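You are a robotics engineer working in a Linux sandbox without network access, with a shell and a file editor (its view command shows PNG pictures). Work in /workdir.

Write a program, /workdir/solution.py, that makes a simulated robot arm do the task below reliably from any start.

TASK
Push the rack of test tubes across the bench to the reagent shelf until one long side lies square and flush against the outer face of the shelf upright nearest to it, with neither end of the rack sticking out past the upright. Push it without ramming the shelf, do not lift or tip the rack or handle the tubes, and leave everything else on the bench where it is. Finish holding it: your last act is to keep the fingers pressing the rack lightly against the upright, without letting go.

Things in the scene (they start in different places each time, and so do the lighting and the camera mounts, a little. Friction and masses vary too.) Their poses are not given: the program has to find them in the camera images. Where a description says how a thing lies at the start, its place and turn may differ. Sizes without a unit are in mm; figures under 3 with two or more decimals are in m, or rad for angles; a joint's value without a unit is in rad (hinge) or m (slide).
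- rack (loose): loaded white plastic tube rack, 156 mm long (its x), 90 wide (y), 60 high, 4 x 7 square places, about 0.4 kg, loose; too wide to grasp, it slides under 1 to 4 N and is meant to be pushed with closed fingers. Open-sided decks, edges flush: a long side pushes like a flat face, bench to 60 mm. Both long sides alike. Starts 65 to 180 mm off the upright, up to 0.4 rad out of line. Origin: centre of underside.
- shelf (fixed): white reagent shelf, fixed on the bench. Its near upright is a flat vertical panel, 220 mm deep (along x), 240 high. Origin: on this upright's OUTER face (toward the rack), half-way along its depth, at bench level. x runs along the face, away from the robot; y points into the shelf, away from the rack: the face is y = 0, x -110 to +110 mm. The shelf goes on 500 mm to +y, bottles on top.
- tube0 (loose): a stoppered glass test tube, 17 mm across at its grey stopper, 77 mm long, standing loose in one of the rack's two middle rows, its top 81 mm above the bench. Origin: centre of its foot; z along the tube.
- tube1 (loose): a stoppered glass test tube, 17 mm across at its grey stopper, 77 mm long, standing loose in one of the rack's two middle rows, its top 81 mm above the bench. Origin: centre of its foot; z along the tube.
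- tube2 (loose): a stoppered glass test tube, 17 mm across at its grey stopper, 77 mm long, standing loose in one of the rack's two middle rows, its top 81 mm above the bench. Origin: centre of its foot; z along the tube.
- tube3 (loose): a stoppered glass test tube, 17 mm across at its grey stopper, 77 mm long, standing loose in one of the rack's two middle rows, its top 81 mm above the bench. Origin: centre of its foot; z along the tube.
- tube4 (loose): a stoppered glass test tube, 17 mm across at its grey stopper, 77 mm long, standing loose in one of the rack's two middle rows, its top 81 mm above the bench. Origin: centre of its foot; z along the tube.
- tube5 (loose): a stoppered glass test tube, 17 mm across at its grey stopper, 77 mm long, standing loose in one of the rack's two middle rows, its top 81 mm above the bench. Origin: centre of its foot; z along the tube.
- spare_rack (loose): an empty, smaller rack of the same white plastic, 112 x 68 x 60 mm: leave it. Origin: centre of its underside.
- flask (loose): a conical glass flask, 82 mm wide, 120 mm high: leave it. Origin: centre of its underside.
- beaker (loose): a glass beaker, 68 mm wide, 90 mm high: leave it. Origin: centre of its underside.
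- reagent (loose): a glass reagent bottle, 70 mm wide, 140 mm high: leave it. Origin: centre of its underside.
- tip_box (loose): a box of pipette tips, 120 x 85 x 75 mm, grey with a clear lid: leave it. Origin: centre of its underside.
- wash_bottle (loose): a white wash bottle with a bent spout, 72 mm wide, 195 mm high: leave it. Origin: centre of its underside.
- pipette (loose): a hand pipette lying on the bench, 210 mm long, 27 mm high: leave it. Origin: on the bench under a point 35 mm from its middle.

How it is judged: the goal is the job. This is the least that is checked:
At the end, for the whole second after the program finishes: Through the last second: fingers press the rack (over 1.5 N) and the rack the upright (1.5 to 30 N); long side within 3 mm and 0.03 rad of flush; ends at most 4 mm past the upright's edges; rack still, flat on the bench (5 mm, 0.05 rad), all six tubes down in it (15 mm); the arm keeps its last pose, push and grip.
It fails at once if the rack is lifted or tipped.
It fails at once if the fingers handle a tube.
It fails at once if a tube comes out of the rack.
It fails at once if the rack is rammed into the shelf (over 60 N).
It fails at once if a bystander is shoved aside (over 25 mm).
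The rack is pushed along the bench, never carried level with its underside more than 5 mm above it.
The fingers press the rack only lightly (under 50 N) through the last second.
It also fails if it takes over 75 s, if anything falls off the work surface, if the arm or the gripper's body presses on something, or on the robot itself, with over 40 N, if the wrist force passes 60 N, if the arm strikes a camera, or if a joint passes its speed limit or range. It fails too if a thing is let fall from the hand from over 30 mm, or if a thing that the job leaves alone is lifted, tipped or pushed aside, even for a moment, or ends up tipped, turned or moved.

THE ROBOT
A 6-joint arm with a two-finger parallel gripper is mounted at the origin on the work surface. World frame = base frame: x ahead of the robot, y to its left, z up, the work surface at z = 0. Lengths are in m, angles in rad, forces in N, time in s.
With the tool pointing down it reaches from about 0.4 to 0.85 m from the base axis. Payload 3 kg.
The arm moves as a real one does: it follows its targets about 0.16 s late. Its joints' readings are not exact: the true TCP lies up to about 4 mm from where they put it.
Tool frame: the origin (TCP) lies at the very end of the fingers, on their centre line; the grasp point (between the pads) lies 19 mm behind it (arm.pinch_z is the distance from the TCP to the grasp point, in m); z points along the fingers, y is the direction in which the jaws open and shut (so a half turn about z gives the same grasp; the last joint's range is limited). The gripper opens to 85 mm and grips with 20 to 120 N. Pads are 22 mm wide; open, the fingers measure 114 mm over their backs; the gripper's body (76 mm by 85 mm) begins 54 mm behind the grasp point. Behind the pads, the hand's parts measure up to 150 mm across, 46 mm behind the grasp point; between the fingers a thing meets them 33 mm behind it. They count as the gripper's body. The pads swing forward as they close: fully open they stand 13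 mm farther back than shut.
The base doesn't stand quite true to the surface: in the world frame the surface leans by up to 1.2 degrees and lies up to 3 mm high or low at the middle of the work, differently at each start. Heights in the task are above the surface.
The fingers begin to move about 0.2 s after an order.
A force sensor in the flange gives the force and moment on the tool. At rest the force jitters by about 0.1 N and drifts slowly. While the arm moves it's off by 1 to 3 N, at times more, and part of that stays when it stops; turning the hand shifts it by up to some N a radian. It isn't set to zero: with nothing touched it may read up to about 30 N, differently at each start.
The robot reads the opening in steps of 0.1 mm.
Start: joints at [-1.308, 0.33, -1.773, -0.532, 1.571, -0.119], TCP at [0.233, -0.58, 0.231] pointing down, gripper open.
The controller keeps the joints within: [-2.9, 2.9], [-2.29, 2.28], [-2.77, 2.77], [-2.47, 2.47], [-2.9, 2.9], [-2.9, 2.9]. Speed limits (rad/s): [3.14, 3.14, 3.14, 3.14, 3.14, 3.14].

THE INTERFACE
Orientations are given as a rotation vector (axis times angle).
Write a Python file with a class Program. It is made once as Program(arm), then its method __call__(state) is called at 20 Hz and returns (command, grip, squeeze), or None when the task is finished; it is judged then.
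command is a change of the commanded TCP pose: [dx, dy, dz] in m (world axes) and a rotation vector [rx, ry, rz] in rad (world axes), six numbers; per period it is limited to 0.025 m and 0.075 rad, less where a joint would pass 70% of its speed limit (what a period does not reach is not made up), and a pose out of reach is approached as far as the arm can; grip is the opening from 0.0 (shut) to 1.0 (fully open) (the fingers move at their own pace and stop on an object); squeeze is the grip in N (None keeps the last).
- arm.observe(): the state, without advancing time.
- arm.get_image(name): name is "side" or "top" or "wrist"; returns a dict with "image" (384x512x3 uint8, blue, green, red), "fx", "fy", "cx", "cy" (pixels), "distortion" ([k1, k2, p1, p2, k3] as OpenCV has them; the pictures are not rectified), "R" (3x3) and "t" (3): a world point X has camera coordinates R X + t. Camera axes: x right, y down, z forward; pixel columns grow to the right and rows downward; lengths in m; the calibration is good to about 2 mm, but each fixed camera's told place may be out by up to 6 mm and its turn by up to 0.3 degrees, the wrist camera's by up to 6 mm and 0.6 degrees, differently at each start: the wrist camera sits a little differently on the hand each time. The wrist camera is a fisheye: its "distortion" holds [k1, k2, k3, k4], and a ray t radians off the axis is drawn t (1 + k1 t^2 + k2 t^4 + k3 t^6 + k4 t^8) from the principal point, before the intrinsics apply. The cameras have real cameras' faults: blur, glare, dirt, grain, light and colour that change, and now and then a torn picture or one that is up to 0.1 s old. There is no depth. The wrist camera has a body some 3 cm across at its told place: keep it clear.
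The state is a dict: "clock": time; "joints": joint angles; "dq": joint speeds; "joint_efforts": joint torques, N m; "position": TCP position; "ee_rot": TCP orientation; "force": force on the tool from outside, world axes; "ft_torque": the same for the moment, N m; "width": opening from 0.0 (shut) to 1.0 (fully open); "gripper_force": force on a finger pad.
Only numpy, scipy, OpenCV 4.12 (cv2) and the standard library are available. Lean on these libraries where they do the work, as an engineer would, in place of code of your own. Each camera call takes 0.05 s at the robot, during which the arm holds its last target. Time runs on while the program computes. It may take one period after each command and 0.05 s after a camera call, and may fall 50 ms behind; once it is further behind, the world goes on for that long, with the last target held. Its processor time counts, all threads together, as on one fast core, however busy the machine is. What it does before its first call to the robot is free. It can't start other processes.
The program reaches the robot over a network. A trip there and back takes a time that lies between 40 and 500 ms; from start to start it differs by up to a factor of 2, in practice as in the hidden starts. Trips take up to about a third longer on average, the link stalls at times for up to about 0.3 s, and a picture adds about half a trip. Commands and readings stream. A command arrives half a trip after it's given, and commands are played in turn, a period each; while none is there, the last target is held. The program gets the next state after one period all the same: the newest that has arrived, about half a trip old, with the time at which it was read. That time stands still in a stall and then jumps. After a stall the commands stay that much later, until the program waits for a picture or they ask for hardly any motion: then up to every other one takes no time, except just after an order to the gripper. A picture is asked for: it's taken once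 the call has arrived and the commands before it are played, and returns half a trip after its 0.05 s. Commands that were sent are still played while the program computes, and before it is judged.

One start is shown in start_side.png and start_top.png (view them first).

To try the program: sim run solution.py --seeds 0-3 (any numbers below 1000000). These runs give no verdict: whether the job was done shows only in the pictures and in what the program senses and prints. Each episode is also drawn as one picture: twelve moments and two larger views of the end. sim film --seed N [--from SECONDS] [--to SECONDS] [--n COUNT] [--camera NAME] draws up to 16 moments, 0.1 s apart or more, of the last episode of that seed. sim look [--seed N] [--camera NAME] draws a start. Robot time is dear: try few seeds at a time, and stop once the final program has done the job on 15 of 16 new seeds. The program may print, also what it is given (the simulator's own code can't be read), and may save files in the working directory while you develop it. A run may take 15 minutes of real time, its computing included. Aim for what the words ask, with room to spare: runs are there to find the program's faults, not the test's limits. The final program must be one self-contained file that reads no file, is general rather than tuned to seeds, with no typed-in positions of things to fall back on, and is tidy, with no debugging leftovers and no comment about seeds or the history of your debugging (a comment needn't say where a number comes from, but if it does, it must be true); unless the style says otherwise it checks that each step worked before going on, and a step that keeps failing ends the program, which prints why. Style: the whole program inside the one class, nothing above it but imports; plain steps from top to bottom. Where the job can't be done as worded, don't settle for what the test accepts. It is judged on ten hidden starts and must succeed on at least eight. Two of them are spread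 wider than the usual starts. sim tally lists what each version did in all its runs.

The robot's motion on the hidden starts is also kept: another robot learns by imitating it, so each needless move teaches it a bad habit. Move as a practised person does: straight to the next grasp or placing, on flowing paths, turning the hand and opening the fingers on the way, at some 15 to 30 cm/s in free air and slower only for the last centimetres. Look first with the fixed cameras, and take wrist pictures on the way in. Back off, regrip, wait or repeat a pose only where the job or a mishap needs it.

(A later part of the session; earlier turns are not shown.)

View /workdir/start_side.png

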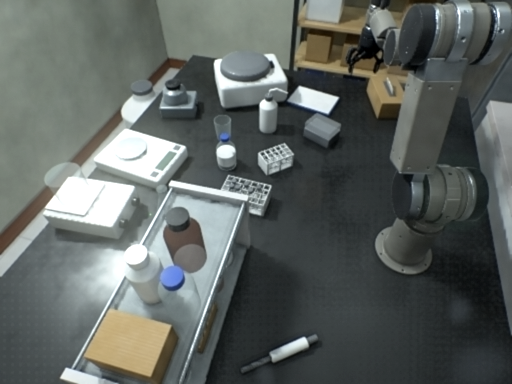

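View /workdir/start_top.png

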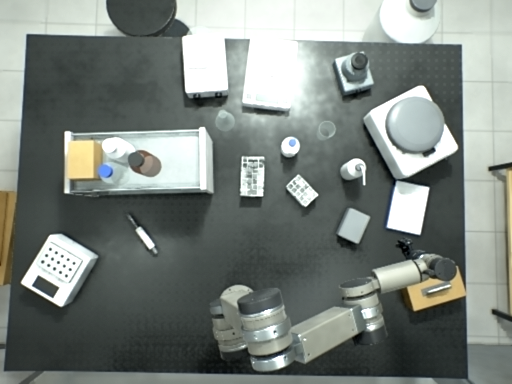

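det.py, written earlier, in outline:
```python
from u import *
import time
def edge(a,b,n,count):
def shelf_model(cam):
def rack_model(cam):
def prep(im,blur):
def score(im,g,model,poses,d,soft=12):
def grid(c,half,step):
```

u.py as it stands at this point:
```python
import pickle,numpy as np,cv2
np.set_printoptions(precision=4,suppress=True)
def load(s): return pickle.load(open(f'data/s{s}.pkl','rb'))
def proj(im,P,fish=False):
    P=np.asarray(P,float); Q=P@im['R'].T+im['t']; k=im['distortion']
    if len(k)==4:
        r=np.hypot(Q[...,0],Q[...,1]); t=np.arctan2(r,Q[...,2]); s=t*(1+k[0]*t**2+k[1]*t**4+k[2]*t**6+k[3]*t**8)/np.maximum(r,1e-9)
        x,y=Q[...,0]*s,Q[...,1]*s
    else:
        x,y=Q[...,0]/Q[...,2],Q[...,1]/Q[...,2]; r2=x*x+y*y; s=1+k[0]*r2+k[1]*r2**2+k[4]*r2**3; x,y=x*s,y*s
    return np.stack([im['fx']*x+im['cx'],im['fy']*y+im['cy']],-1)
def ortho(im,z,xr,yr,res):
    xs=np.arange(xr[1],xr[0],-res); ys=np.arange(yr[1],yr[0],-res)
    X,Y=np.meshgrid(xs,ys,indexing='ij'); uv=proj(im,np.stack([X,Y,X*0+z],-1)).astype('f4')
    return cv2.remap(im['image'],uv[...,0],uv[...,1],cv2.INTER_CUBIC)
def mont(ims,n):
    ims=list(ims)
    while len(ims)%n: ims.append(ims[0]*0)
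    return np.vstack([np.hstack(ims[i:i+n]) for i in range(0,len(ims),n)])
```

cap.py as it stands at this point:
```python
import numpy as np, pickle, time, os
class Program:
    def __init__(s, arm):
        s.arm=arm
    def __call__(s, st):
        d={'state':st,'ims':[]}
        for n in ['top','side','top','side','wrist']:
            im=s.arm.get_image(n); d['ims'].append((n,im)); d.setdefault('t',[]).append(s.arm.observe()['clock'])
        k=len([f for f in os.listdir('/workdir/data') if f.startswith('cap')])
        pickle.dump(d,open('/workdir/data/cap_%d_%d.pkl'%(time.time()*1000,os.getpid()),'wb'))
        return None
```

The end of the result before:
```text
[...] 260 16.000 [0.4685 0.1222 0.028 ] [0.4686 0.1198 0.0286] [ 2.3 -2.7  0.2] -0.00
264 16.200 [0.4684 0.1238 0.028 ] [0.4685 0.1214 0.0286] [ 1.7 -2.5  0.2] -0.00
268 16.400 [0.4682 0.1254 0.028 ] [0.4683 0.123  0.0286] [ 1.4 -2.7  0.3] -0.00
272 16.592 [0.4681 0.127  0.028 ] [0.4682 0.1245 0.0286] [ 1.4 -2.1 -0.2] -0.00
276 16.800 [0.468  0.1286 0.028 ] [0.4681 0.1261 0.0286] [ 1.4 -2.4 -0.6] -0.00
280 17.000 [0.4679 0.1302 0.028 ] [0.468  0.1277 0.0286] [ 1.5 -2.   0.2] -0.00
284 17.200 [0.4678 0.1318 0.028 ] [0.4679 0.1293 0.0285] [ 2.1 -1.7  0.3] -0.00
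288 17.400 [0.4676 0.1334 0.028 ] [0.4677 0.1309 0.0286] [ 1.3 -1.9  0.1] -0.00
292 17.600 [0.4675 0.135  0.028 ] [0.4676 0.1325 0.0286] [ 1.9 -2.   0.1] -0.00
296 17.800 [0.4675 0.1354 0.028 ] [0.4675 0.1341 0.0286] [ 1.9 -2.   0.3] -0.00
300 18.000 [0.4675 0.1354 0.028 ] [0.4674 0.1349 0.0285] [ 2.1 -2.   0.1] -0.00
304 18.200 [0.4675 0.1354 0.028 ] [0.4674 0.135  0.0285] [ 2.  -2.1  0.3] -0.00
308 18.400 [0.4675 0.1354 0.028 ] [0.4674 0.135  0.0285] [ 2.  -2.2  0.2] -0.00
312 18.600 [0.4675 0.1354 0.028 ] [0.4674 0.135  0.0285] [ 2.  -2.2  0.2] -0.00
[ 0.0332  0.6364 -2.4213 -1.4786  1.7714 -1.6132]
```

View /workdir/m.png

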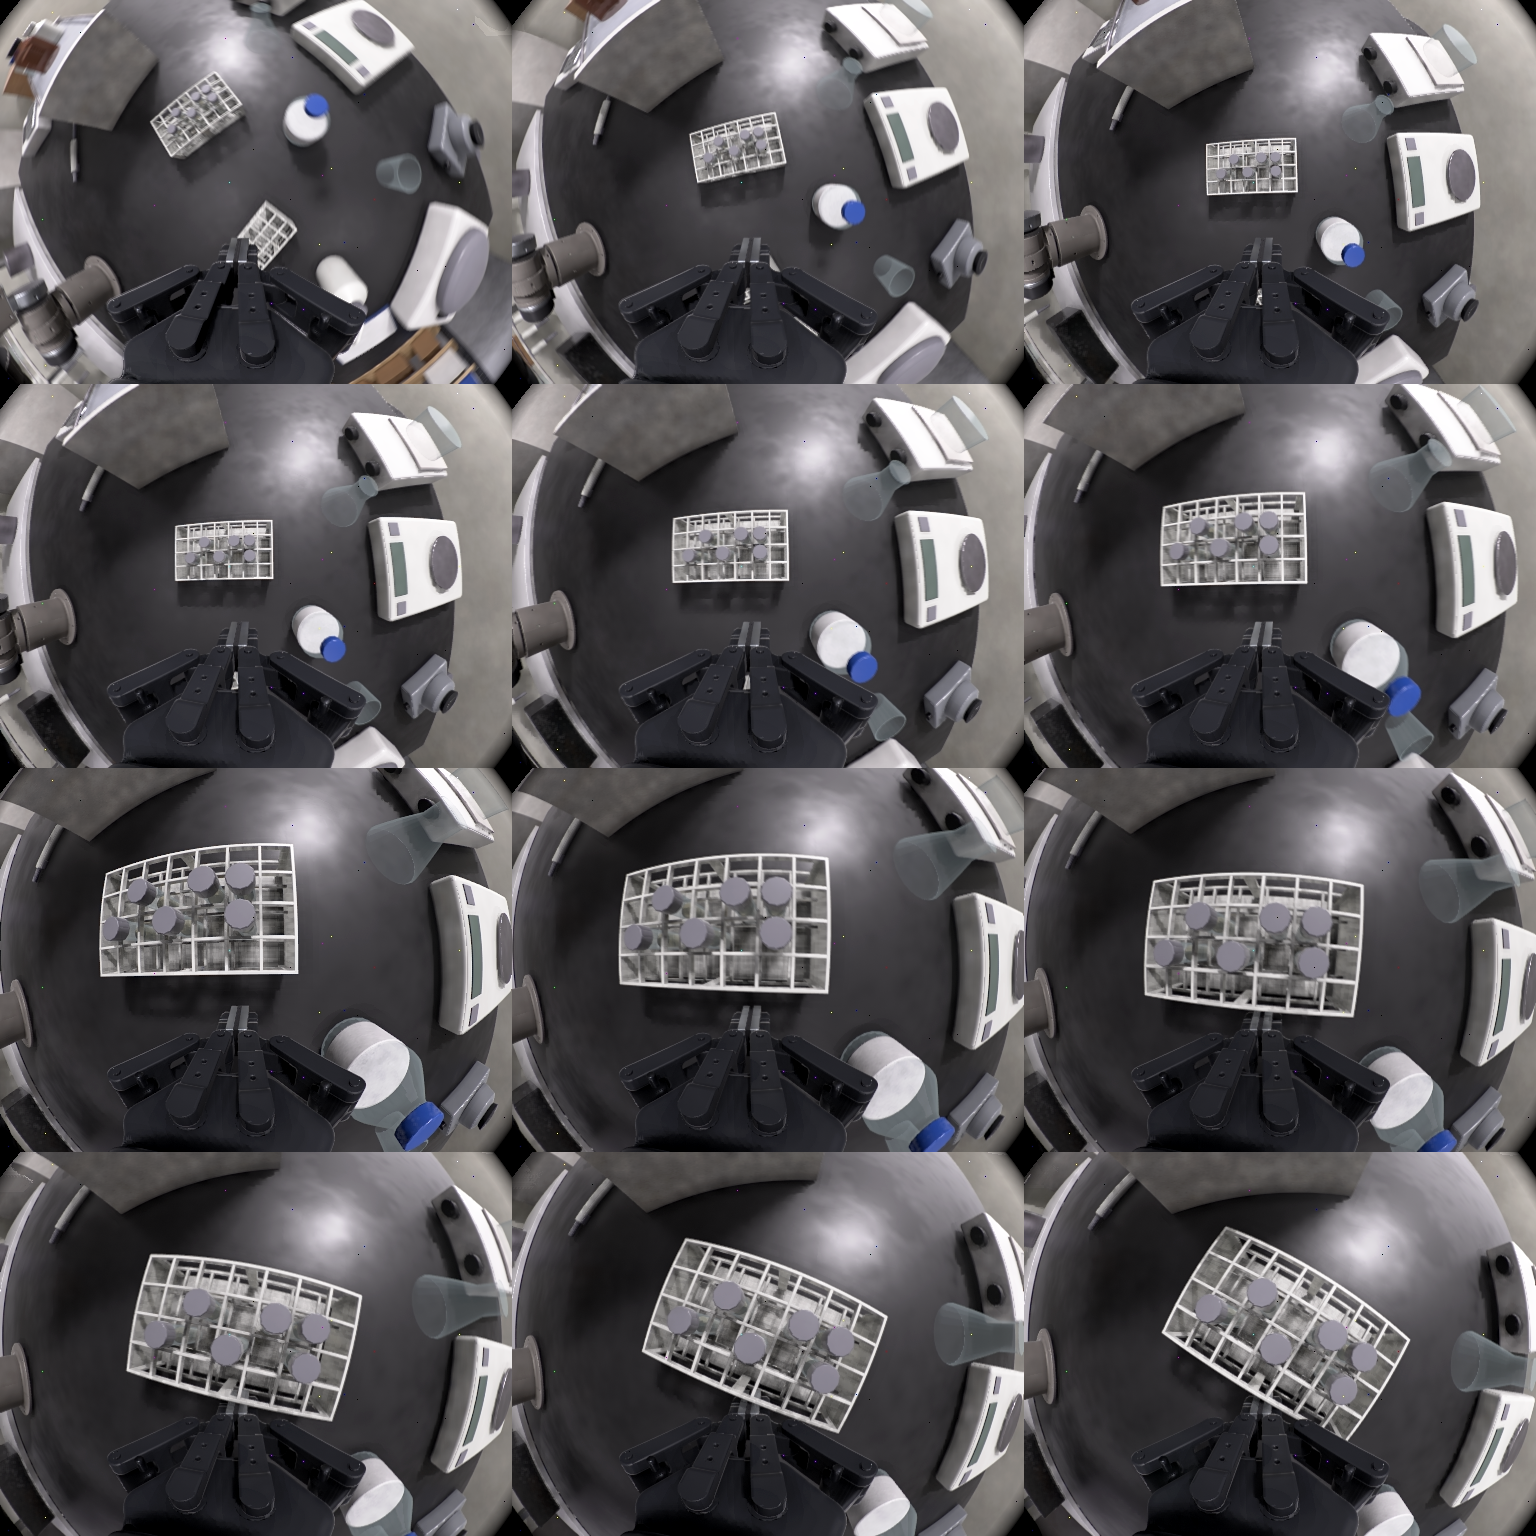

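```bash
cd /workdir; cat > wr.py <<'E'
from det import *
from scipy.spatial.transform import Rotation as Ro
from scipy.optimize import minimize
def bars(h=.06):
    xs=np.linspace(-.077,.077,8);ys=np.linspace(-.044,.044,5);e=[]
    for i,x in enumerate(xs): e+=[edge((x,-.044,h),(x,.044,h),(1,0,0),8 if i in(0,7) else 4)]
    for j,y in enumerate(ys): e+=[edge((-.077,y,h),(.077,y,h),(0,1,0),14 if j in(0,4) else 7)]
    return np.vstack(e)
def samp(im,g,p,poses):
    c,s=np.cos(poses[:,2:3]),np.sin(poses[:,2:3])
    X=poses[:,0:1]+c*p[:,0]-s*p[:,1];Y=poses[:,1:2]+s*p[:,0]+c*p[:,1]
    Z=X*0+p[:,2]+(poses[:,3:4] if poses.shape[1]>3 else 0)
    uv=proj(im,np.stack([X,Y,Z],-1)).astype('f4')
    return np.vstack([cv2.remap(g,uv[i:i+30000],None,cv2.INTER_LINEAR,borderMode=cv2.BORDER_REPLICATE) for i in range(0,len(uv),30000)])
def ridge(im,g,m,poses,d,soft):
    c=samp(im,g,m[:,:3],poses);v=0
    for sg in(1,-1):
        df=c-samp(im,g,m[:,:3]+sg*d*m[:,3:],poses);v=v+(df/(abs(df)+soft)).mean(1)/2
    return v
if __name__=='__main__':
    log,ims=pickle.load(open('data/exp1.pkl','rb'))
    p=np.array([0.556,-0.002,-0.25]);m=bars();out=[];res=[]
    for k,a,im,b in ims[:-1]:
        P=grid(p,(.024,.03,.24),(.003,.003,.04));sc=ridge(im,prep(im,1.2),m,P,.006,15);p=P[sc.argmax()];s0=sc.max()
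        g=prep(im,.8)
        r=minimize(lambda q:-ridge(im,g,m,np.array([q*[.001,.001,.01,.001]]),.003,60)[0],np.r_[p,0]/[.001,.001,.01,.001],method='Nelder-Mead',options=dict(initial_simplex=np.r_[p,0]/[.001,.001,.01,.001]+np.vstack([np.zeros(4),np.eye(4)*1.5])))
        q=r.x*[.001,.001,.01,.001];p=q[:3]
        c=-im['R'].T@im['t'];Rc=Ro.from_rotvec([-0.2459,-0.2445,1.5549]).as_matrix();Rt=im['R'].T@Rc.T;tcp=c-Rt@[.0782,.0138,-.1419]
        d=tcp[:2]-p[:2];cs,sn=np.cos(p[2]),np.sin(p[2])
        print(k,q,'%.2f %.2f'%(s0,-r.fun),tcp,b['position'],'in rack',np.array([cs*d[0]+sn*d[1],-sn*d[0]+cs*d[1]])*1000,'yaw %.3f'%(np.arctan2(Rt[1,0],Rt[0,0])-np.pi/2))
        res.append((q,tcp,np.arctan2(Rt[1,0],Rt[0,0])-np.pi/2))
        img=cv2.resize(im['image'],None,fx=2,fy=2);m2=m.copy();m2[:,2]+=q[3];draw(img,im,m2,p,(0,0,255));draw(img,im,shelf_model('top'),[0.496,0.218,0.075],(0,255,0))
        u=proj(im,tcp+Rt@[.011,0,0])*2+.5;cv2.circle(img,tuple(u.round().astype(int)),2,(0,255,255),-1)
        out.append(img[:600,100:900])
    pickle.dump(res,open('data/tr1.pkl','wb'))
    cv2.imwrite('m.png',mont([out[i] for i in (0,2,6,9,13,-1)],2))
E
python3 wr.py
```

View /workdir/m.png

```text
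50 [ 0.5487  0.0017 -0.228  -0.0004] 0.57 0.26 [ 0.4908 -0.2024  0.233 ] [ 0.5   -0.189  0.233] in rack [ -10.3046 -211.8781] yaw -0.837
60 [ 0.5503 -0.0002 -0.2313 -0.0012] 0.59 0.33 [ 0.5447 -0.1249  0.2319] [ 0.5503 -0.1167  0.2318] in rack [  23.0824 -122.7169] yaw -0.437
70 [ 0.551  -0.0007 -0.2354 -0.0012] 0.46 0.35 [ 0.5681 -0.0911  0.2307] [ 0.5694 -0.0887  0.2293] in rack [ 37.7515 -83.8448] yaw -0.264
78 [ 0.5511 -0.0008 -0.235  -0.0012] 0.52 0.37 [ 0.5716 -0.089   0.2042] [ 0.5716 -0.0891  0.1931] in rack [ 40.4821 -80.9967] yaw -0.250
84 [ 0.5511 -0.0007 -0.2378 -0.002 ] 0.59 0.41 [ 0.5714 -0.089   0.1511] [ 0.5714 -0.089   0.1369] in rack [ 40.5192 -80.9791] yaw -0.250
90 [ 0.5513 -0.0008 -0.237  -0.0012] 0.65 0.44 [ 0.5712 -0.0889  0.0917] [ 0.5711 -0.0889  0.079 ] in rack [ 40.056  -80.9983] yaw -0.250
106 [ 0.5516 -0.0002 -0.2314 -0.0011] 0.61 0.46 [ 0.5699 -0.0884  0.0286] [ 0.5699 -0.0884  0.0285] in rack [ 38.0031 -81.6935] yaw -0.250
114 [ 0.5521 -0.0002 -0.232  -0.0007] 0.65 0.48 [ 0.5624 -0.076   0.0254] [ 0.5609 -0.0726  0.0263] in rack [ 27.4823 -71.3226] yaw -0.212
122 [ 0.5523 -0.0002 -0.2317 -0.0007] 0.63 0.46 [ 0.5548 -0.0601  0.0284] [ 0.5513 -0.0534  0.0286] in rack [ 16.2113 -57.7567] yaw -0.157
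130 [ 0.5473  0.0153 -0.3014 -0.0006] 0.64 0.51 [ 0.5427 -0.0379  0.0286] [ 0.5406 -0.0341  0.0286] in rack [ 11.366  -52.1394] yaw -0.083
138 [ 0.541   0.0349 -0.4005 -0.0006] 0.60 0.51 [ 0.5321 -0.0187  0.0286] [ 0.5303 -0.0152  0.0286] in rack [ 12.7142 -52.8556] yaw -0.019
146 [ 0.5365  0.0539 -0.4987 -0.0008] 0.58 0.51 [0.5217 0.0005 0.0286] [0.5198 0.004  0.0286] in rack [ 12.4997 -53.9397] yaw 0.045
154 [ 0.5349  0.0683 -0.5555 -0.0004] 0.53 0.47 [0.512  0.018  0.0285] [0.5093 0.023  0.0285] in rack [  7.1181 -54.7888] yaw 0.078
162 [ 0.534   0.0814 -0.6307 -0.0002] 0.56 0.46 [0.5015 0.0369 0.0285] [0.4986 0.0422 0.0284] in rack [ -0.0413 -55.1277] yaw 0.075
170 [ 0.5343  0.0919 -0.7076  0.0001] 0.51 0.42 [0.4922 0.0547 0.0286] [0.4884 0.0616 0.0286] in rack [ -7.8604 -55.696 ] yaw 0.075
178 [ 0.5354  0.1018 -0.8014  0.0004] 0.47 0.36 [0.4802 0.0774 0.0293] [0.4774 0.0833 0.0298] in rack [-20.9223 -56.6794] yaw 0.075
186 [ 0.5361  0.1056 -0.8465  0.0006] 0.50 0.34 [0.4731 0.0908 0.0296] [0.4726 0.0914 0.0292] in rack [-30.7145 -57.011 ] yaw 0.075
194 [ 0.5366  0.1058 -0.8453  0.0005] 0.51 0.33 [0.471  0.0937 0.0286] [0.4706 0.0945 0.0286] in rack [-34.4017 -57.0775] yaw 0.075
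202 [ 0.5369  0.1073 -0.8626  0.0004] 0.46 0.32 [0.4702 0.0968 0.0285] [0.47   0.0977 0.0285] in rack [-35.4136 -57.4655] yaw 0.075
210 [ 0.5378  0.1084 -0.8857 -0.0001] 0.41 0.31 [0.4696 0.1006 0.0284] [0.4696 0.1011 0.0284] in rack [-37.0376 -57.7131] yaw 0.075
218 [ 0.538   0.1098 -0.9017  0.    ] 0.39 0.31 [0.4691 0.1037 0.0283] [0.469  0.1043 0.0283] in rack [-37.913  -57.7833] yaw 0.075
314 [ 0.5417  0.1195 -1.0815  0.0007] 0.41 0.28 [0.4674 0.135  0.0286] [0.4674 0.135  0.0285] in rack [-48.6381 -58.3262] yaw 0.075
```

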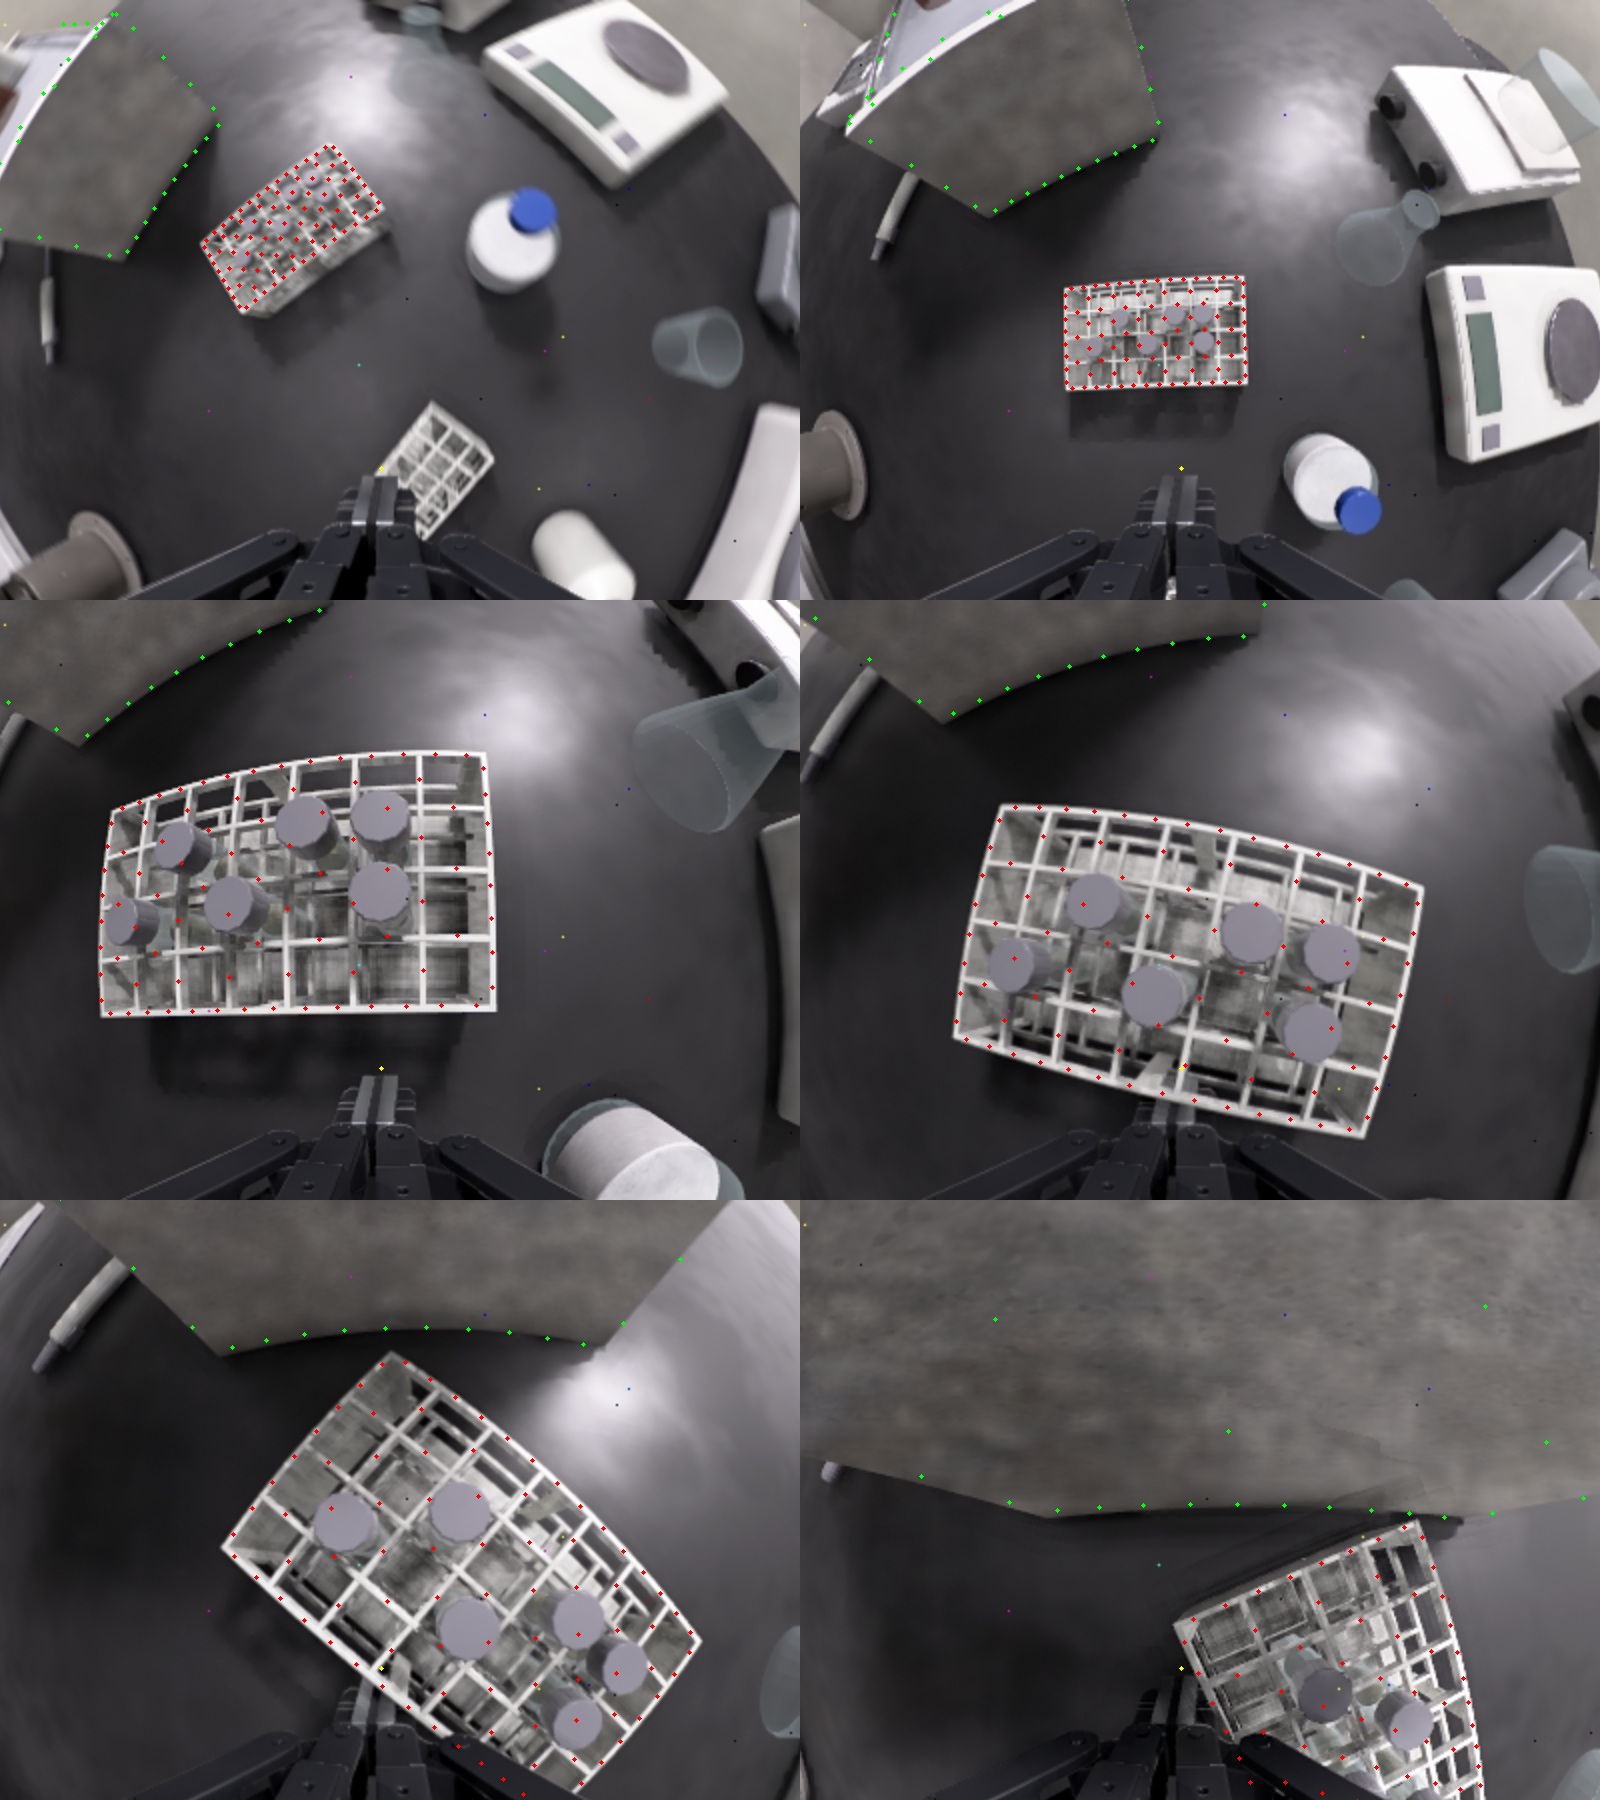

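```bash
cd /workdir; cat > solution.py <<'E'
import cv2
import numpy as np
from scipy.interpolate import BSpline, interp1d
from scipy.ndimage import maximum_filter
from scipy.spatial.transform import Rotation


class Program:
    """Push the tube rack flush against the shelf upright with shut fingers, and hold it there.

    A thing's pose is (x, y, yaw). The hand's pose is (x, y, z, yaw, lean): at yaw 0 it faces
    +y, wrist camera in front, and lean puts the fingertips ahead of the wrist.
    """

    PERIOD = 0.05
    HALF_LENGTH, HALF_WIDTH, RACK_HEIGHT = 0.078, 0.045, 0.060
    HALF_UPRIGHT, UPRIGHT_HEIGHT = 0.110, 0.240
    TRAVEL_HEIGHT = 0.235     # clears the tallest loose thing
    PUSH_HEIGHT = 0.026       # low enough not to tip the rack
    LEAN = 0.18               # keeps the wrist camera off the upright and the hand off the tubes
    FRICTION_RADIUS = 0.062   # the rack's resistance to turning over its resistance to sliding
    MAX_SLANT = 0.55          # the fingers do not slip while they push within this of square
    STRIDE = 0.028            # length of push between wrist pictures
    HOLD_FORCE = 10.0

    class Failure(Exception):
        pass

    def __init__(self, arm):
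        self.arm = arm
        self.maps = {}
        self.speed = 0.0
        self.nose = 0.011     # from the TCP forward to the edge of the pads
        self.forces = []
        self.steps = self.run()

    def __call__(self, state):
        self.state = state
        self.forces.append(np.array(state["force"]))
        try:
            return next(self.steps, None)
        except self.Failure as why:
            print("Stopped:", why)
            return None

    # ------------------------------------------------------------------ the job

    def run(self):
        self.turn = Rotation.from_rotvec(self.state["ee_rot"])
        front = self.turn.apply([1, 0, 0])
        self.hand = np.r_[self.state["position"], np.arctan2(-front[0], front[1]), 0.0]
        self.survey()
        yield from self.reach_behind_rack()
        yield from self.push_to_upright()
        yield from self.press()
        yield from self.check_and_correct()

    def survey(self):
        """Find the shelf, then the rack in front of it, with the fixed cameras."""
        for _ in range(3):
            views = {name: self.look(name) for name in ("top", "side")}
            poses = self.grid((0.58, 0.25, 0), (0.22, 0.25, 0.42), (0.01, 0.01, 0.07))
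            self.shelf = self.locate(views, self.shelf_edges, poses)
            if self.shelf is None:
                continue
            poses = self.grid((0, -0.19, 0), (0.12, 0.10, 0.6), (0.008, 0.008, 0.1))
            self.rack = self.locate(views, self.rack_edges, self.compose(self.shelf, poses))
            if self.rack is not None:
                return
        raise self.Failure("the fixed cameras do not show the shelf and the rack")

    def reach_behind_rack(self):
        """Fly over the bench, look from the wrist on the way down, and come up to the rack."""
        start = self.hand
        above = self.behind_rack(self.choose_contact(), 0.022, self.TRAVEL_HEIGHT)
        share = 1 - 0.09 / np.linalg.norm(above[:2] - start[:2])
        corners = np.array([start, start + share * (above - start), above, above])
        corners[1:, 2] = self.TRAVEL_HEIGHT, self.TRAVEL_HEIGHT, 0.16
        yield from self.move_freely(corners, 0.28, 0.13)

        self.walls = []
        for _ in range(4):
            view = self.look("wrist")
            if self.see_rack(view, self.rack, 0.027):
                break
        else:
            raise self.Failure("the wrist camera does not show the rack")
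        self.see_upright(view, 0.018)

        contact = self.choose_contact()
        corners = [self.hand,
                   self.behind_rack(contact, 0.022, self.PUSH_HEIGHT + 0.04),
                   self.behind_rack(contact, 0.022, self.PUSH_HEIGHT),
                   self.behind_rack(contact, 0.0, self.PUSH_HEIGHT)]
        yield from self.move_freely(np.array(corners), 0.2, 0.04)

    def push_to_upright(self):
        """Steer the rack to the upright, planning the rest of the push anew at each picture."""
        self.free_force = self.recent_force(6)
        misses = 0
        for _ in range(20):
            path = self.plan_push()
            left = self.lengths(path)[-1]
            stride = min(self.STRIDE, left - 0.014) if left > 0.026 else left
            clear = yield from self.follow(path, 0.07, 0.008, self.free_force, 11.0, stride)
            if not clear or stride == left:
                return
            before = self.rack
            view = self.look("wrist")
            if not self.see_rack(view, self.predict(before, view["tcp"])[0], 0.012):
                misses += 1
                if misses == 3:
                    raise self.Failure("lost sight of the rack while pushing it")
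                continue
            misses = 0
            if np.linalg.norm(self.rack[:2] - before[:2]) > 0.005:
                self.nose = -self.relative(self.rack, view["tcp"])[1] - self.HALF_WIDTH
            if self.gap(self.relative(self.shelf, self.rack)) > 0.04:
                self.see_upright(view, 0.009)
        raise self.Failure("the rack does not come any nearer to the upright")

    def press(self):
        """Creep on until the fingers press with the holding force, and it stays so."""
        inward = np.array([-np.sin(self.shelf[2]), np.cos(self.shelf[2]), 0])
        for _ in range(100):
            if (self.free_force - self.recent_force(1)) @ inward > 6:
                break
            yield self.command(self.hand + np.r_[inward * 0.005 * self.PERIOD, 0, 0])
        for _ in range(30):
            yield self.command(self.hand)

    def check_and_correct(self):
        self.see_rack(self.look("wrist"), self.predict(self.rack, self.hand[[0, 1, 3]])[0], 0.012)
        print("final", self.relative(self.shelf, self.rack))
        yield self.command(self.hand)

    # ------------------------------------------------------------------ pushing

    def gap(self, rack):
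        """From the upright to the nearest corner of a rack given in the shelf's frame."""
        y, yaw = rack[..., 1], rack[..., 2]
        return -y - self.HALF_WIDTH * np.cos(yaw) - self.HALF_LENGTH * np.abs(np.sin(yaw))

    def roll_out(self, rack, contact, first_slant, last_slant, count=12):
        """The rack's poses, in the shelf's frame, under pushes that do not slip on it.

        The fingers touch it `contact` from the middle of its side, and their force slants from
        square by an angle that changes evenly. The last pose is flush: the rack has swung home
        about the corner that met the upright.
        """
        poses = [np.tile(rack, (len(first_slant), 1))]
        for i in range(count):
            slant = first_slant + (last_slant - first_slant) * (i + 0.5) / count
            bend = (contact * np.cos(slant) + self.HALF_WIDTH * np.sin(slant)) / self.FRICTION_RADIUS ** 2
            heading = slant - poses[-1][:, 2]
            step = np.maximum(self.gap(poses[-1]), 0) / (count - i) / np.maximum(np.cos(heading), 0.3)
            poses.append(poses[-1] + step[:, None] * np.c_[np.sin(heading), np.cos(heading), bend])
        x, _, yaw = poses[-1].T
        x = x - self.HALF_WIDTH * np.sin(yaw) - np.sign(yaw) * self.HALF_LENGTH * (1 - np.cos(yaw))
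        poses.append(np.c_[x, np.full_like(x, -self.HALF_WIDTH), np.zeros_like(x)])
        return np.stack(poses, 1)

    def best_push(self, rack, contact, freedom):
        """The contact (within `freedom`) and the poses of the push that arrives square and central."""
        push = np.array([contact, 0, 0])
        span = np.array([freedom, self.MAX_SLANT, self.MAX_SLANT])
        for _ in range(2):
            pushes = self.grid(push, span, span / 6).reshape(-1, 3)
            pushes[:, 1:] = np.clip(pushes[:, 1:], -self.MAX_SLANT, self.MAX_SLANT)
            poses = self.roll_out(rack, *pushes.T)
            off_centre, askew = poses[:, -1, 0], poses[:, -2, 2]
            detour = np.maximum(np.abs(poses[:, :, 0] - rack[0] / 2).max(1) - abs(rack[0]) / 2, 0)
            cost = ((off_centre / 0.014) ** 2 + (off_centre / 0.018) ** 4 + (askew / 0.06) ** 2
                    + (detour / 0.01) ** 2 + (pushes[:, 0] / 0.045) ** 4
                    + ((pushes[:, 1:] / 0.5) ** 2).sum(1) + ((pushes[:, 1] - pushes[:, 2]) / 0.5) ** 2)
            best = cost.argmin()
            push, span = pushes[best], span / 5
        return push[0], poses[best]

    def choose_contact(self):
        return self.best_push(self.relative(self.shelf, self.rack), 0.0, 0.048)[0]

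    def plan_push(self):
        """The hand's path from its present target until the rack lies flush."""
        rack, contact = self.predict(self.rack, self.hand[[0, 1, 3]])
        if abs(contact) > self.HALF_LENGTH - 0.008:
            raise self.Failure("the fingers have slid to the end of the rack")
        poses = self.compose(self.shelf, self.best_push(self.relative(self.shelf, rack), contact, 0)[1])
        tips = self.compose(poses, (contact, -self.HALF_WIDTH, 0))
        tips[:, 2] += (self.hand[3] - rack[2]) * np.exp(-self.lengths(tips[:, :2]) / 0.012)
        x, y, yaw = self.compose(tips, (0, -self.nose, 0)).T
        path = np.c_[x, y, np.full_like(x, self.PUSH_HEIGHT), yaw, np.full_like(x, self.LEAN)]
        return np.vstack([self.hand, path[1:]])

    def predict(self, rack, tcp):
        """The rack's pose, and the contact on it, once the hand has gone on from the last picture to tcp."""
        tip = self.compose(tcp, (0, self.nose, 0))
        contact, depth = self.relative(rack, tip)[:2] + (0, self.HALF_WIDTH)
        if depth <= 0.001:
            return rack, contact
        contact = self.relative(rack, self.compose(self.seen_from, (0, self.nose, 0)))[0] if self.touching else contact
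        arm = np.array([contact, -self.HALF_WIDTH])
        for left in range(4, 0, -1):
            dx, dy = (self.relative(rack, tip)[:2] - arm) / left
            turn = (arm[0] * dy - arm[1] * dx) / (self.FRICTION_RADIUS ** 2 + arm @ arm)
            rack = self.compose(rack, (dx + turn * arm[1], dy - turn * arm[0], turn))
        return rack, contact

    def behind_rack(self, contact, clearance, height):
        x, y, yaw = self.compose(self.rack, (contact, -self.HALF_WIDTH - self.nose - clearance, 0))
        return np.array([x, y, height, yaw, self.LEAN])

    # ------------------------------------------------------------------ moving

    def command(self, hand):
        turn = Rotation.from_euler("ZYX", [hand[3] + np.pi / 2, -hand[4], np.pi])
        change = np.r_[hand[:3] - self.hand[:3], (turn * self.turn.inv()).as_rotvec()]
        self.hand, self.turn = hand, turn
        return change, 0.0, 60.0

    def follow(self, path, top_speed, end_speed, rest_force, force_limit, stride=np.inf):
        """Go along a path, or its first stride, slowing toward its end. False if the hand is blocked."""
        lengths = self.lengths(path)
        pose_at = interp1d(lengths, path, axis=0)
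        done, end = 0.0, min(stride, lengths[-1])
        while done < end - 0.4 * self.speed * self.PERIOD:
            if np.linalg.norm(self.recent_force(1) - rest_force) > force_limit:
                return False
            ahead = max(lengths[-1] - done - 0.003, 0)
            self.speed = min(top_speed, self.speed + 0.7 * self.PERIOD, end_speed + 2.2 * ahead)
            done = min(done + self.speed * self.PERIOD, lengths[-1])
            yield self.command(pose_at(done))
        return True

    def move_freely(self, corners, top_speed, end_speed):
        """Go through free air along a polygon with its corners rounded off."""
        knots = [0, 0, 0, 0.5, 1, 1, 1]
        path = BSpline(knots, corners, 2)(np.linspace(0, 1, 80))
        if not (yield from self.follow(path, top_speed, end_speed, self.recent_force(3), 22.0)):
            raise self.Failure("the hand met something on its way to the rack")

    def recent_force(self, count):
        return np.mean(self.forces[-count:], axis=0)

    @staticmethod
    def lengths(path):
        """Distance along a path, rising strictly."""
        steps = np.linalg.norm(np.diff(path[:, :3], axis=0), axis=1)
        return np.r_[0, np.cumsum(steps + 1e-9)]

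    # ------------------------------------------------------------------ seeing

    def look(self, name):
        """A grey picture without lens distortion, with its projection matrix."""
        shot = self.arm.get_image(name)
        lens = np.array([[shot["fx"], 0, shot["cx"]], [0, shot["fy"], shot["cy"]], [0, 0, 1]])
        if name == "wrist":
            pinhole, size = np.array([[200.0, 0, 380], [0, 200, 350], [0, 0, 1]]), (760, 520)
            make_maps = cv2.fisheye.initUndistortRectifyMap
        else:
            pinhole, size, make_maps = lens, shot["image"].shape[1::-1], cv2.initUndistortRectifyMap
        if name not in self.maps:
            self.maps[name] = make_maps(lens, np.array(shot["distortion"]), np.eye(3), pinhole, size, cv2.CV_16SC2)
        grey = cv2.cvtColor(shot["image"], cv2.COLOR_BGR2GRAY).astype(np.float32)
        grey = cv2.remap(grey, *self.maps[name], cv2.INTER_LINEAR, borderMode=cv2.BORDER_REPLICATE)
        view = {"grey": grey, "projection": pinhole @ np.c_[shot["R"], shot["t"]]}
        if name == "wrist":
            view["tcp"] = self.tcp_of(shot)
        return view

    def tcp_of(self, shot):
        """Where the hand was, as (x, y, yaw), when a wrist picture was taken."""
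        hand = shot["R"].T @ Rotation.from_rotvec([-0.2459, -0.2445, 1.5549]).as_matrix().T
        position = -shot["R"].T @ shot["t"] - hand @ [0.0782, 0.0138, -0.1419]
        return np.r_[position[:2], np.arctan2(-hand[0, 0], hand[1, 0])]

    @staticmethod
    def edge(start, end, bright_side, count):
        """Points along a model edge, each with the direction in which the picture is brighter."""
        points = np.linspace(start, end, 2 * count + 1)[1::2]
        return np.c_[points, np.tile(bright_side, (count, 1))]

    def shelf_edges(self, camera):
        w, h, thickness = self.HALF_UPRIGHT, self.UPRIGHT_HEIGHT, 0.02
        edges = [self.edge((-w, thickness, h), (w, thickness, h), (0, -1, 0), 6),
                 self.edge((-w, 0, h), (w, 0, h), (0, 1, 0), 4 if camera == "top" else 10)]
        for s in (-1, 1):
            edges += [self.edge((s * w, 0, h), (s * w, thickness, h), (-s, 0, 0), 2),
                      self.edge((s * 0.106, 0.03, 0.225), (s * 0.106, 0.25, 0.225), (-s, 0, 0), 4)]
        if camera == "top":
            edges.append(self.face_edges(h, 10, 4))
        else:
            edges.append(self.edge((-w, 0, 0), (-w, 0, h), (0, 1, 0), 4))
        return np.vstack(edges)

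    def face_edges(self, height, along_foot, up_sides):
        w = self.HALF_UPRIGHT
        return np.vstack([self.edge((-w, 0, 0), (w, 0, 0), (0, 1, 0), along_foot)]
                         + [self.edge((s * w, 0, 0), (s * w, 0, height), (-s, 0, 0), up_sides) for s in (-1, 1)])

    def rack_edges(self, camera):
        """The rack's outline: on the sides that face the camera it lies at bench level."""
        a, b, h = self.HALF_LENGTH, self.HALF_WIDTH, self.RACK_HEIGHT
        z = h if camera == "top" else 0
        return np.vstack([self.edge((-a, -b, h), (a, -b, h), (0, 1, 0), 8),
                          self.edge((-a, b, z), (a, b, z), (0, -1, 0), 8),
                          self.edge((-a, -b, 0), (-a, b, 0), (1, 0, 0), 6),
                          self.edge((a, -b, h), (a, b, h), (-1, 0, 0), 6)])

    def rack_bars(self):
        """The middle lines of the bars of the top deck, with the direction across each."""
        a, b, h = self.HALF_LENGTH - 0.001, self.HALF_WIDTH - 0.001, self.RACK_HEIGHT
        across = [self.edge((x, -b, h), (x, b, h), (1, 0, 0), 8 if i in (0, 7) else 4)
                  for i, x in enumerate(np.linspace(-a, a, 8))]
        along = [self.edge((-a, y, h), (a, y, h), (0, 1, 0), 14 if i in (0, 4) else 7)
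                 for i, y in enumerate(np.linspace(-b, b, 5))]
        return np.vstack(across + along)

    def brightness(self, view, points, poses, blur):
        """The picture's value at each model point, for each pose (x, y, yaw and, if given, z)."""
        poses = poses.reshape(-1, poses.shape[-1])
        place = np.tile(np.eye(4, dtype=np.float32), (len(poses), 1, 1))
        place[:, 0, 0] = place[:, 1, 1] = np.cos(poses[:, 2])
        place[:, 1, 0] = np.sin(poses[:, 2])
        place[:, 0, 1] = -place[:, 1, 0]
        place[:, :2, 3] = poses[:, :2]
        place[:, 2, 3] = poses[:, 3] if poses.shape[1] > 3 else 0
        rows = np.tensordot(view["projection"].astype(np.float32), place, (1, 1))
        u, v, w = rows @ np.c_[points, np.ones(len(points))].T.astype(np.float32)
        if blur not in view:
            view[blur] = cv2.GaussianBlur(view["grey"], (0, 0), blur)
        return cv2.remap(view[blur], u / w, v / w, cv2.INTER_LINEAR, borderMode=cv2.BORDER_REPLICATE)

    def edge_contrast(self, view, edges, poses, offset, blur, soft):
        """From -1 to 1: how much brighter the picture is on the bright side of each edge point."""
        points, side = edges[:, :3], offset * edges[:, 3:]
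        step = self.brightness(view, points + side, poses, blur) - self.brightness(view, points - side, poses, blur)
        return step / (np.abs(step) + soft)

    def bar_contrast(self, view, poses, offset, blur, soft):
        """From -1 to 1: how well the rack's bars stand out from the picture on both sides of them."""
        bars = self.rack_bars()
        points, side = bars[:, :3], offset * bars[:, 3:]
        beside = np.maximum(*(self.brightness(view, points + s * side, poses, blur) for s in (-1, 1)))
        step = self.brightness(view, points, poses, blur) - beside
        return (step / (np.abs(step) + soft)).mean(1)

    def locate(self, views, model, poses):
        """The pose on which both fixed cameras agree best, refined in the better view; None if poor."""
        scores = {name: self.edge_contrast(view, model(name), poses, 0.008, 1.3, 12).mean(1)
                  for name, view in views.items()}
        nearby = {name: maximum_filter(score.reshape(poses.shape[:3]), 3).ravel() for name, score in scores.items()}
        best = sum(nearby[name] + 0.2 * scores[name] for name in views).argmax()
        name = "top" if nearby["top"][best] > min(0.6, nearby["side"][best]) else "side"
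        if nearby[name][best] < 0.5:
            return None
        poses = self.grid(poses.reshape(-1, 3)[best], (0.016, 0.016, 0.12), (0.002, 0.002, 0.015))
        return self.peak(poses, self.edge_contrast(views[name], model(name), poses, 0.003, 0.7, 30).mean(1))

    def see_rack(self, view, guess, span):
        """Fit the rack's top deck in a wrist picture; False if it is not there to be seen."""
        poses = self.grid(guess, (span, span, 0.14), (0.003, 0.003, 0.035))
        scores = self.bar_contrast(view, poses, 0.006, 1.2, 15)
        pose, step = np.r_[self.peak(poses, scores), 0], np.array([0.001, 0.001, 0.012, 0.004])
        for _ in range(2):
            poses = self.grid(pose, 2 * step, step)
            scores = self.bar_contrast(view, poses, 0.003, 0.8, 30)
            pose, step = self.peak(poses, scores), step / 2.5
        self.quality = scores.max()
        if scores.max() < 0.15:
            return False
        self.rack, self.bench_level, self.seen_from = pose[:3], pose[3], view["tcp"]
        self.touching = self.relative(self.rack, view["tcp"])[1] > -self.HALF_WIDTH - self.nose - 0.012
        return True

    def see_upright(self, view, span):
        """Refine the shelf's pose from the foot and sides of its face, which may be lighter or darker than the bench."""
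        edges = self.face_edges(0.12, 24, 12)
        pose, step = np.r_[self.shelf, self.bench_level], np.array([0.003, 0.003, 0.015, 0])
        spans = np.array([span, span, 0.045, 0])
        for offset, blur in ((0.004, 1.2), (0.002, 0.8)):
            poses = self.grid(pose, spans, step)
            contrast = self.edge_contrast(view, edges, poses, offset, blur, 15)
            scores = np.abs(contrast.reshape(len(contrast), -1, 4).mean(2)).mean(1)
            pose, spans, step = self.peak(poses, scores), step, step / 4
        self.wall_quality = (scores.max(), pose)
        if scores.max() > 0.2:
            self.walls.append(pose[:3])
            self.shelf = np.median(self.walls[-3:], axis=0)

    # ------------------------------------------------------------------ geometry

    @staticmethod
    def grid(centre, span, step):
        axes = [c + d * np.arange(-round(s / d), round(s / d) + 1) if s else [c]
                for c, s, d in zip(centre, span, step)]
        return np.stack(np.meshgrid(*axes, indexing="ij"), -1)

    @staticmethod
    def peak(poses, scores):
        return poses.reshape(-1, poses.shape[-1])[scores.argmax()]

    @staticmethod
    def compose(frame, pose):
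        """A pose given in a frame, in that frame's parent."""
        (x, y, yaw), (u, v, turn) = np.moveaxis(frame, -1, 0), np.moveaxis(pose, -1, 0)
        c, s = np.cos(yaw), np.sin(yaw)
        return np.stack([x + c * u - s * v, y + s * u + c * v, yaw + turn], -1)

    @classmethod
    def relative(cls, frame, pose):
        """A pose as seen from a frame."""
        return cls.compose((0, 0, -frame[2]), pose - frame)
E
cat > mkdev.py <<'E'
# builds dev.py: the solution plus logging
import sys
src=open('solution.py').read().replace('class Program:','class Base:')
src+='''

import pickle, time, os
class Rec:
    def __init__(s, arm): s.arm=arm; s.ims=[]; s.k=0
    def observe(s): return s.arm.observe()
    def get_image(s,n):
        im=s.arm.get_image(n); s.ims.append((s.k,n,im,s.arm.observe())); return im
class Program(Base):
    def __init__(s, arm):
        np.set_printoptions(precision=4,suppress=True)
        super().__init__(Rec(arm)); s.log=[]; s.ev=[]; s.extra=None
    def __call__(s, st):
        s.arm.k=len(s.log); t=time.process_time()
        if s.extra is None:
            r=super().__call__(st)
            if r is None: s.extra=0; s.tend=st['clock']
        if s.extra is not None:
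            s.extra+=1; r=(np.zeros(6),0.0,None) if s.extra<=EXTRA else None
        s.log.append((st,s.hand.copy(),time.process_time()-t))
        if r is None:
            pickle.dump((s.log,s.arm.ims,s.ev,s.tend,getattr(s,'free_force',None)),open('/workdir/data/run_%d.pkl'%(time.time()*1000),'wb'))
        return r
    def survey(s):
        super().survey(); s.ev.append(('survey',0,s.shelf,s.rack)); print('survey',s.shelf,s.rack,s.relative(s.shelf,s.rack))
    def see_rack(s,view,guess,span):
        ok=super().see_rack(view,guess,span)
        s.ev.append(('rack',len(s.arm.ims)-1,s.shelf,s.rack,s.bench_level if ok else 0))
        print('%.2f'%s.state['clock'],'rack',ok,'q %.2f'%s.quality,s.relative(s.shelf,s.rack),'innov',s.relative(guess,s.rack),'tcp',s.relative(s.rack,view['tcp']),'dz %.4f'%getattr(s,'bench_level',0))
        return ok
    def see_upright(s,view,span):
        super().see_upright(view,span); s.ev.append(('wall',len(s.arm.ims)-1,s.wall_quality[1],s.rack)); print('     wall q %.2f'%s.wall_quality[0],s.wall_quality[1])
EXTRA=%s
'''.replace('EXTRA=%s','EXTRA='+(sys.argv[1] if len(sys.argv)>1 else '0'))
open('dev.py','w').write(src)
E
cat > t1.py <<'E'
from u import *
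import time
from solution import Program
class A:
    def __init__(s,d): s.i=iter(d['ims'])
    def get_image(s,n): return next(s.i)[1]
for sd in range(12):
    p=Program(A(load(sd)));t=time.process_time();p.survey();t=time.process_time()-t
    t2=time.process_time();r=p.relative(p.shelf,p.rack);c,poses=p.best_push(r,0,.048);t2=time.process_time()-t2
    print(sd,p.shelf,p.rack,r,'%.2f %.3f'%(t,t2),'contact %.3f'%c,poses[-2],poses[-1,0].round(3))
log,ims=pickle.load(open('data/exp1.pkl','rb'));tr=pickle.load(open('data/tr1.pkl','rb'))
p=Program(A({'ims':[(0,i[2]) for i in ims]}));p.walls=[];p.shelf=np.array([0.496,0.218,0.075])
for q,_,_ in tr[:14]:
    t=time.process_time();v=p.look('wrist');t1=time.process_time();p.see_rack(v,q[:3]+[.005,-.004,.05],.012);t2=time.process_time();p.see_upright(v,.009);t3=time.process_time()
    print(p.rack-q[:3],p.bench_level.round(4),p.quality.round(2),p.wall_quality[0].round(2),p.wall_quality[1],'%.3f %.3f %.3f'%(t1-t,t2-t1,t3-t2))
E
OMP_NUM_THREADS=1 OPENBLAS_NUM_THREADS=1 python3 t1.py
```

```text
0 [ 0.558  0.216 -0.155] [0.5764 0.0636 0.03  ] [ 0.0417 -0.1477  0.34  ] 0.54 0.007 contact -0.005 [ 0.0037 -0.0489 -0.001 ] 0.004
1 [0.518 0.314 0.11 ] [0.5238 0.1234 0.065 ] [-0.0151 -0.19   -0.155 ] 0.23 0.007 contact 0.003 [-0.0024 -0.0459 -0.0057] -0.002
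2 [ 0.554  0.262 -0.14 ] [ 0.5467  0.0974 -0.48  ] [ 0.0157 -0.164  -0.2   ] 0.18 0.009 contact 0.016 [ 0.0038 -0.0462  0.004 ] 0.004
3 [0.498 0.216 0.085] [ 0.5547 -0.0018 -0.245 ] [ 0.038  -0.2218 -0.415 ] 0.19 0.007 contact 0.029 [ 0.0031 -0.0473  0.0103] 0.003
4 [ 0.51   0.254 -0.125] [ 0.4953  0.0625 -0.4   ] [ 0.0092 -0.1918 -0.15  ] 0.20 0.011 contact 0.010 [ 0.0026 -0.0454  0.009 ] 0.002
5 [ 0.612  0.3   -0.1  ] [ 0.5465  0.1118 -0.445 ] [-0.0464 -0.1938 -0.245 ] 0.19 0.009 contact -0.002 [-0.0006 -0.0465  0.0048] -0.001
6 [ 0.522  0.242 -0.045] [ 0.5745  0.0673 -0.175 ] [ 0.0603 -0.1722 -0.085 ] 0.20 0.010 contact 0.024 [ 0.0045 -0.0453  0.0039] 0.004
7 [ 0.592  0.192 -0.095] [0.5598 0.0442 0.175 ] [-0.018  -0.1502  0.365 ] 0.20 0.009 contact -0.029 [-0.0052 -0.0478 -0.0084] -0.005
8 [0.452 0.208 0.085] [ 0.5113  0.0207 -0.02  ] [ 0.0432 -0.1916 -0.19  ] 0.18 0.010 contact 0.022 [ 0.0034 -0.0453  0.0159] 0.003
9 [0.586 0.25  0.055] [0.6298 0.108  0.4   ] [ 0.0359 -0.1442  0.29  ] 0.22 0.007 contact -0.003 [ 0.0025 -0.0476 -0.0029] 0.003
10 [ 0.614  0.272 -0.125] [0.5943 0.0606 0.175 ] [ 0.0068 -0.2122  0.425 ] 0.23 0.009 contact -0.019 [ 0.0015 -0.0493  0.0068] 0.001
11 [ 0.51   0.332 -0.14 ] [ 0.4474  0.1959 -0.425 ] [-0.043  -0.1435 -0.145 ] 0.21 0.011 contact -0.008 [-0.0051 -0.0471 -0.0105] -0.005
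[ 0.      0.0008 -0.0018] -0.0016 0.27 0.49 [ 0.4907  0.2203  0.1087 -0.0016] 0.020 0.015 0.003
[ 0.      0.0004 -0.0008] -0.0016 0.36 0.53 [ 0.4937  0.218   0.12   -0.0016] 0.005 0.013 0.003
[ 0.     -0.     -0.0008] -0.0024 0.35 0.54 [ 0.4952  0.2176  0.1256 -0.0024] 0.007 0.014 0.003
[ 0.      0.0004 -0.0008] -0.0024 0.37 0.56 [ 0.496   0.2165  0.12   -0.0024] 0.005 0.013 0.003
[0.    0.    0.003] -0.0024 0.43 0.55 [ 0.496   0.2169  0.12   -0.0024] 0.005 0.014 0.003
[0.     0.0002 0.003 ] -0.0024 0.48 0.47 [ 0.4967  0.2169  0.1238 -0.0024] 0.005 0.013 0.003
[ 0.      0.0004 -0.0032] -0.0016 0.49 0.36 [ 0.496   0.2184  0.135  -0.0016] 0.005 0.013 0.003
[-0.0004  0.0004 -0.0008] -0.0016 0.51 0.38 [ 0.5035  0.2191  0.1163 -0.0016] 0.005 0.013 0.003
[-0.0004  0.     -0.0008] -0.0016 0.5 0.46 [ 0.4975  0.2184  0.1238 -0.0016] 0.004 0.013 0.003
[0.    0.    0.003] 0.0 0.55 0.48 [0.4967 0.2169 0.1163 0.    ] 0.005 0.013 0.003
[ 0.      0.     -0.0018] 0.0 0.56 0.49 [0.4975 0.2169 0.1125 0.    ] 0.005 0.014 0.003
[ 0.      0.     -0.0008] 0.0 0.55 0.53 [0.4975 0.2169 0.1125 0.    ] 0.005 0.014 0.003
[ 0.      0.     -0.0008] 0.0 0.52 0.54 [0.4975 0.2169 0.105  0.    ] 0.004 0.014 0.003
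[ 0.      0.     -0.0008] 0.0 0.52 0.58 [0.499  0.2176 0.1163 0.    ] 0.005 0.014 0.003
```

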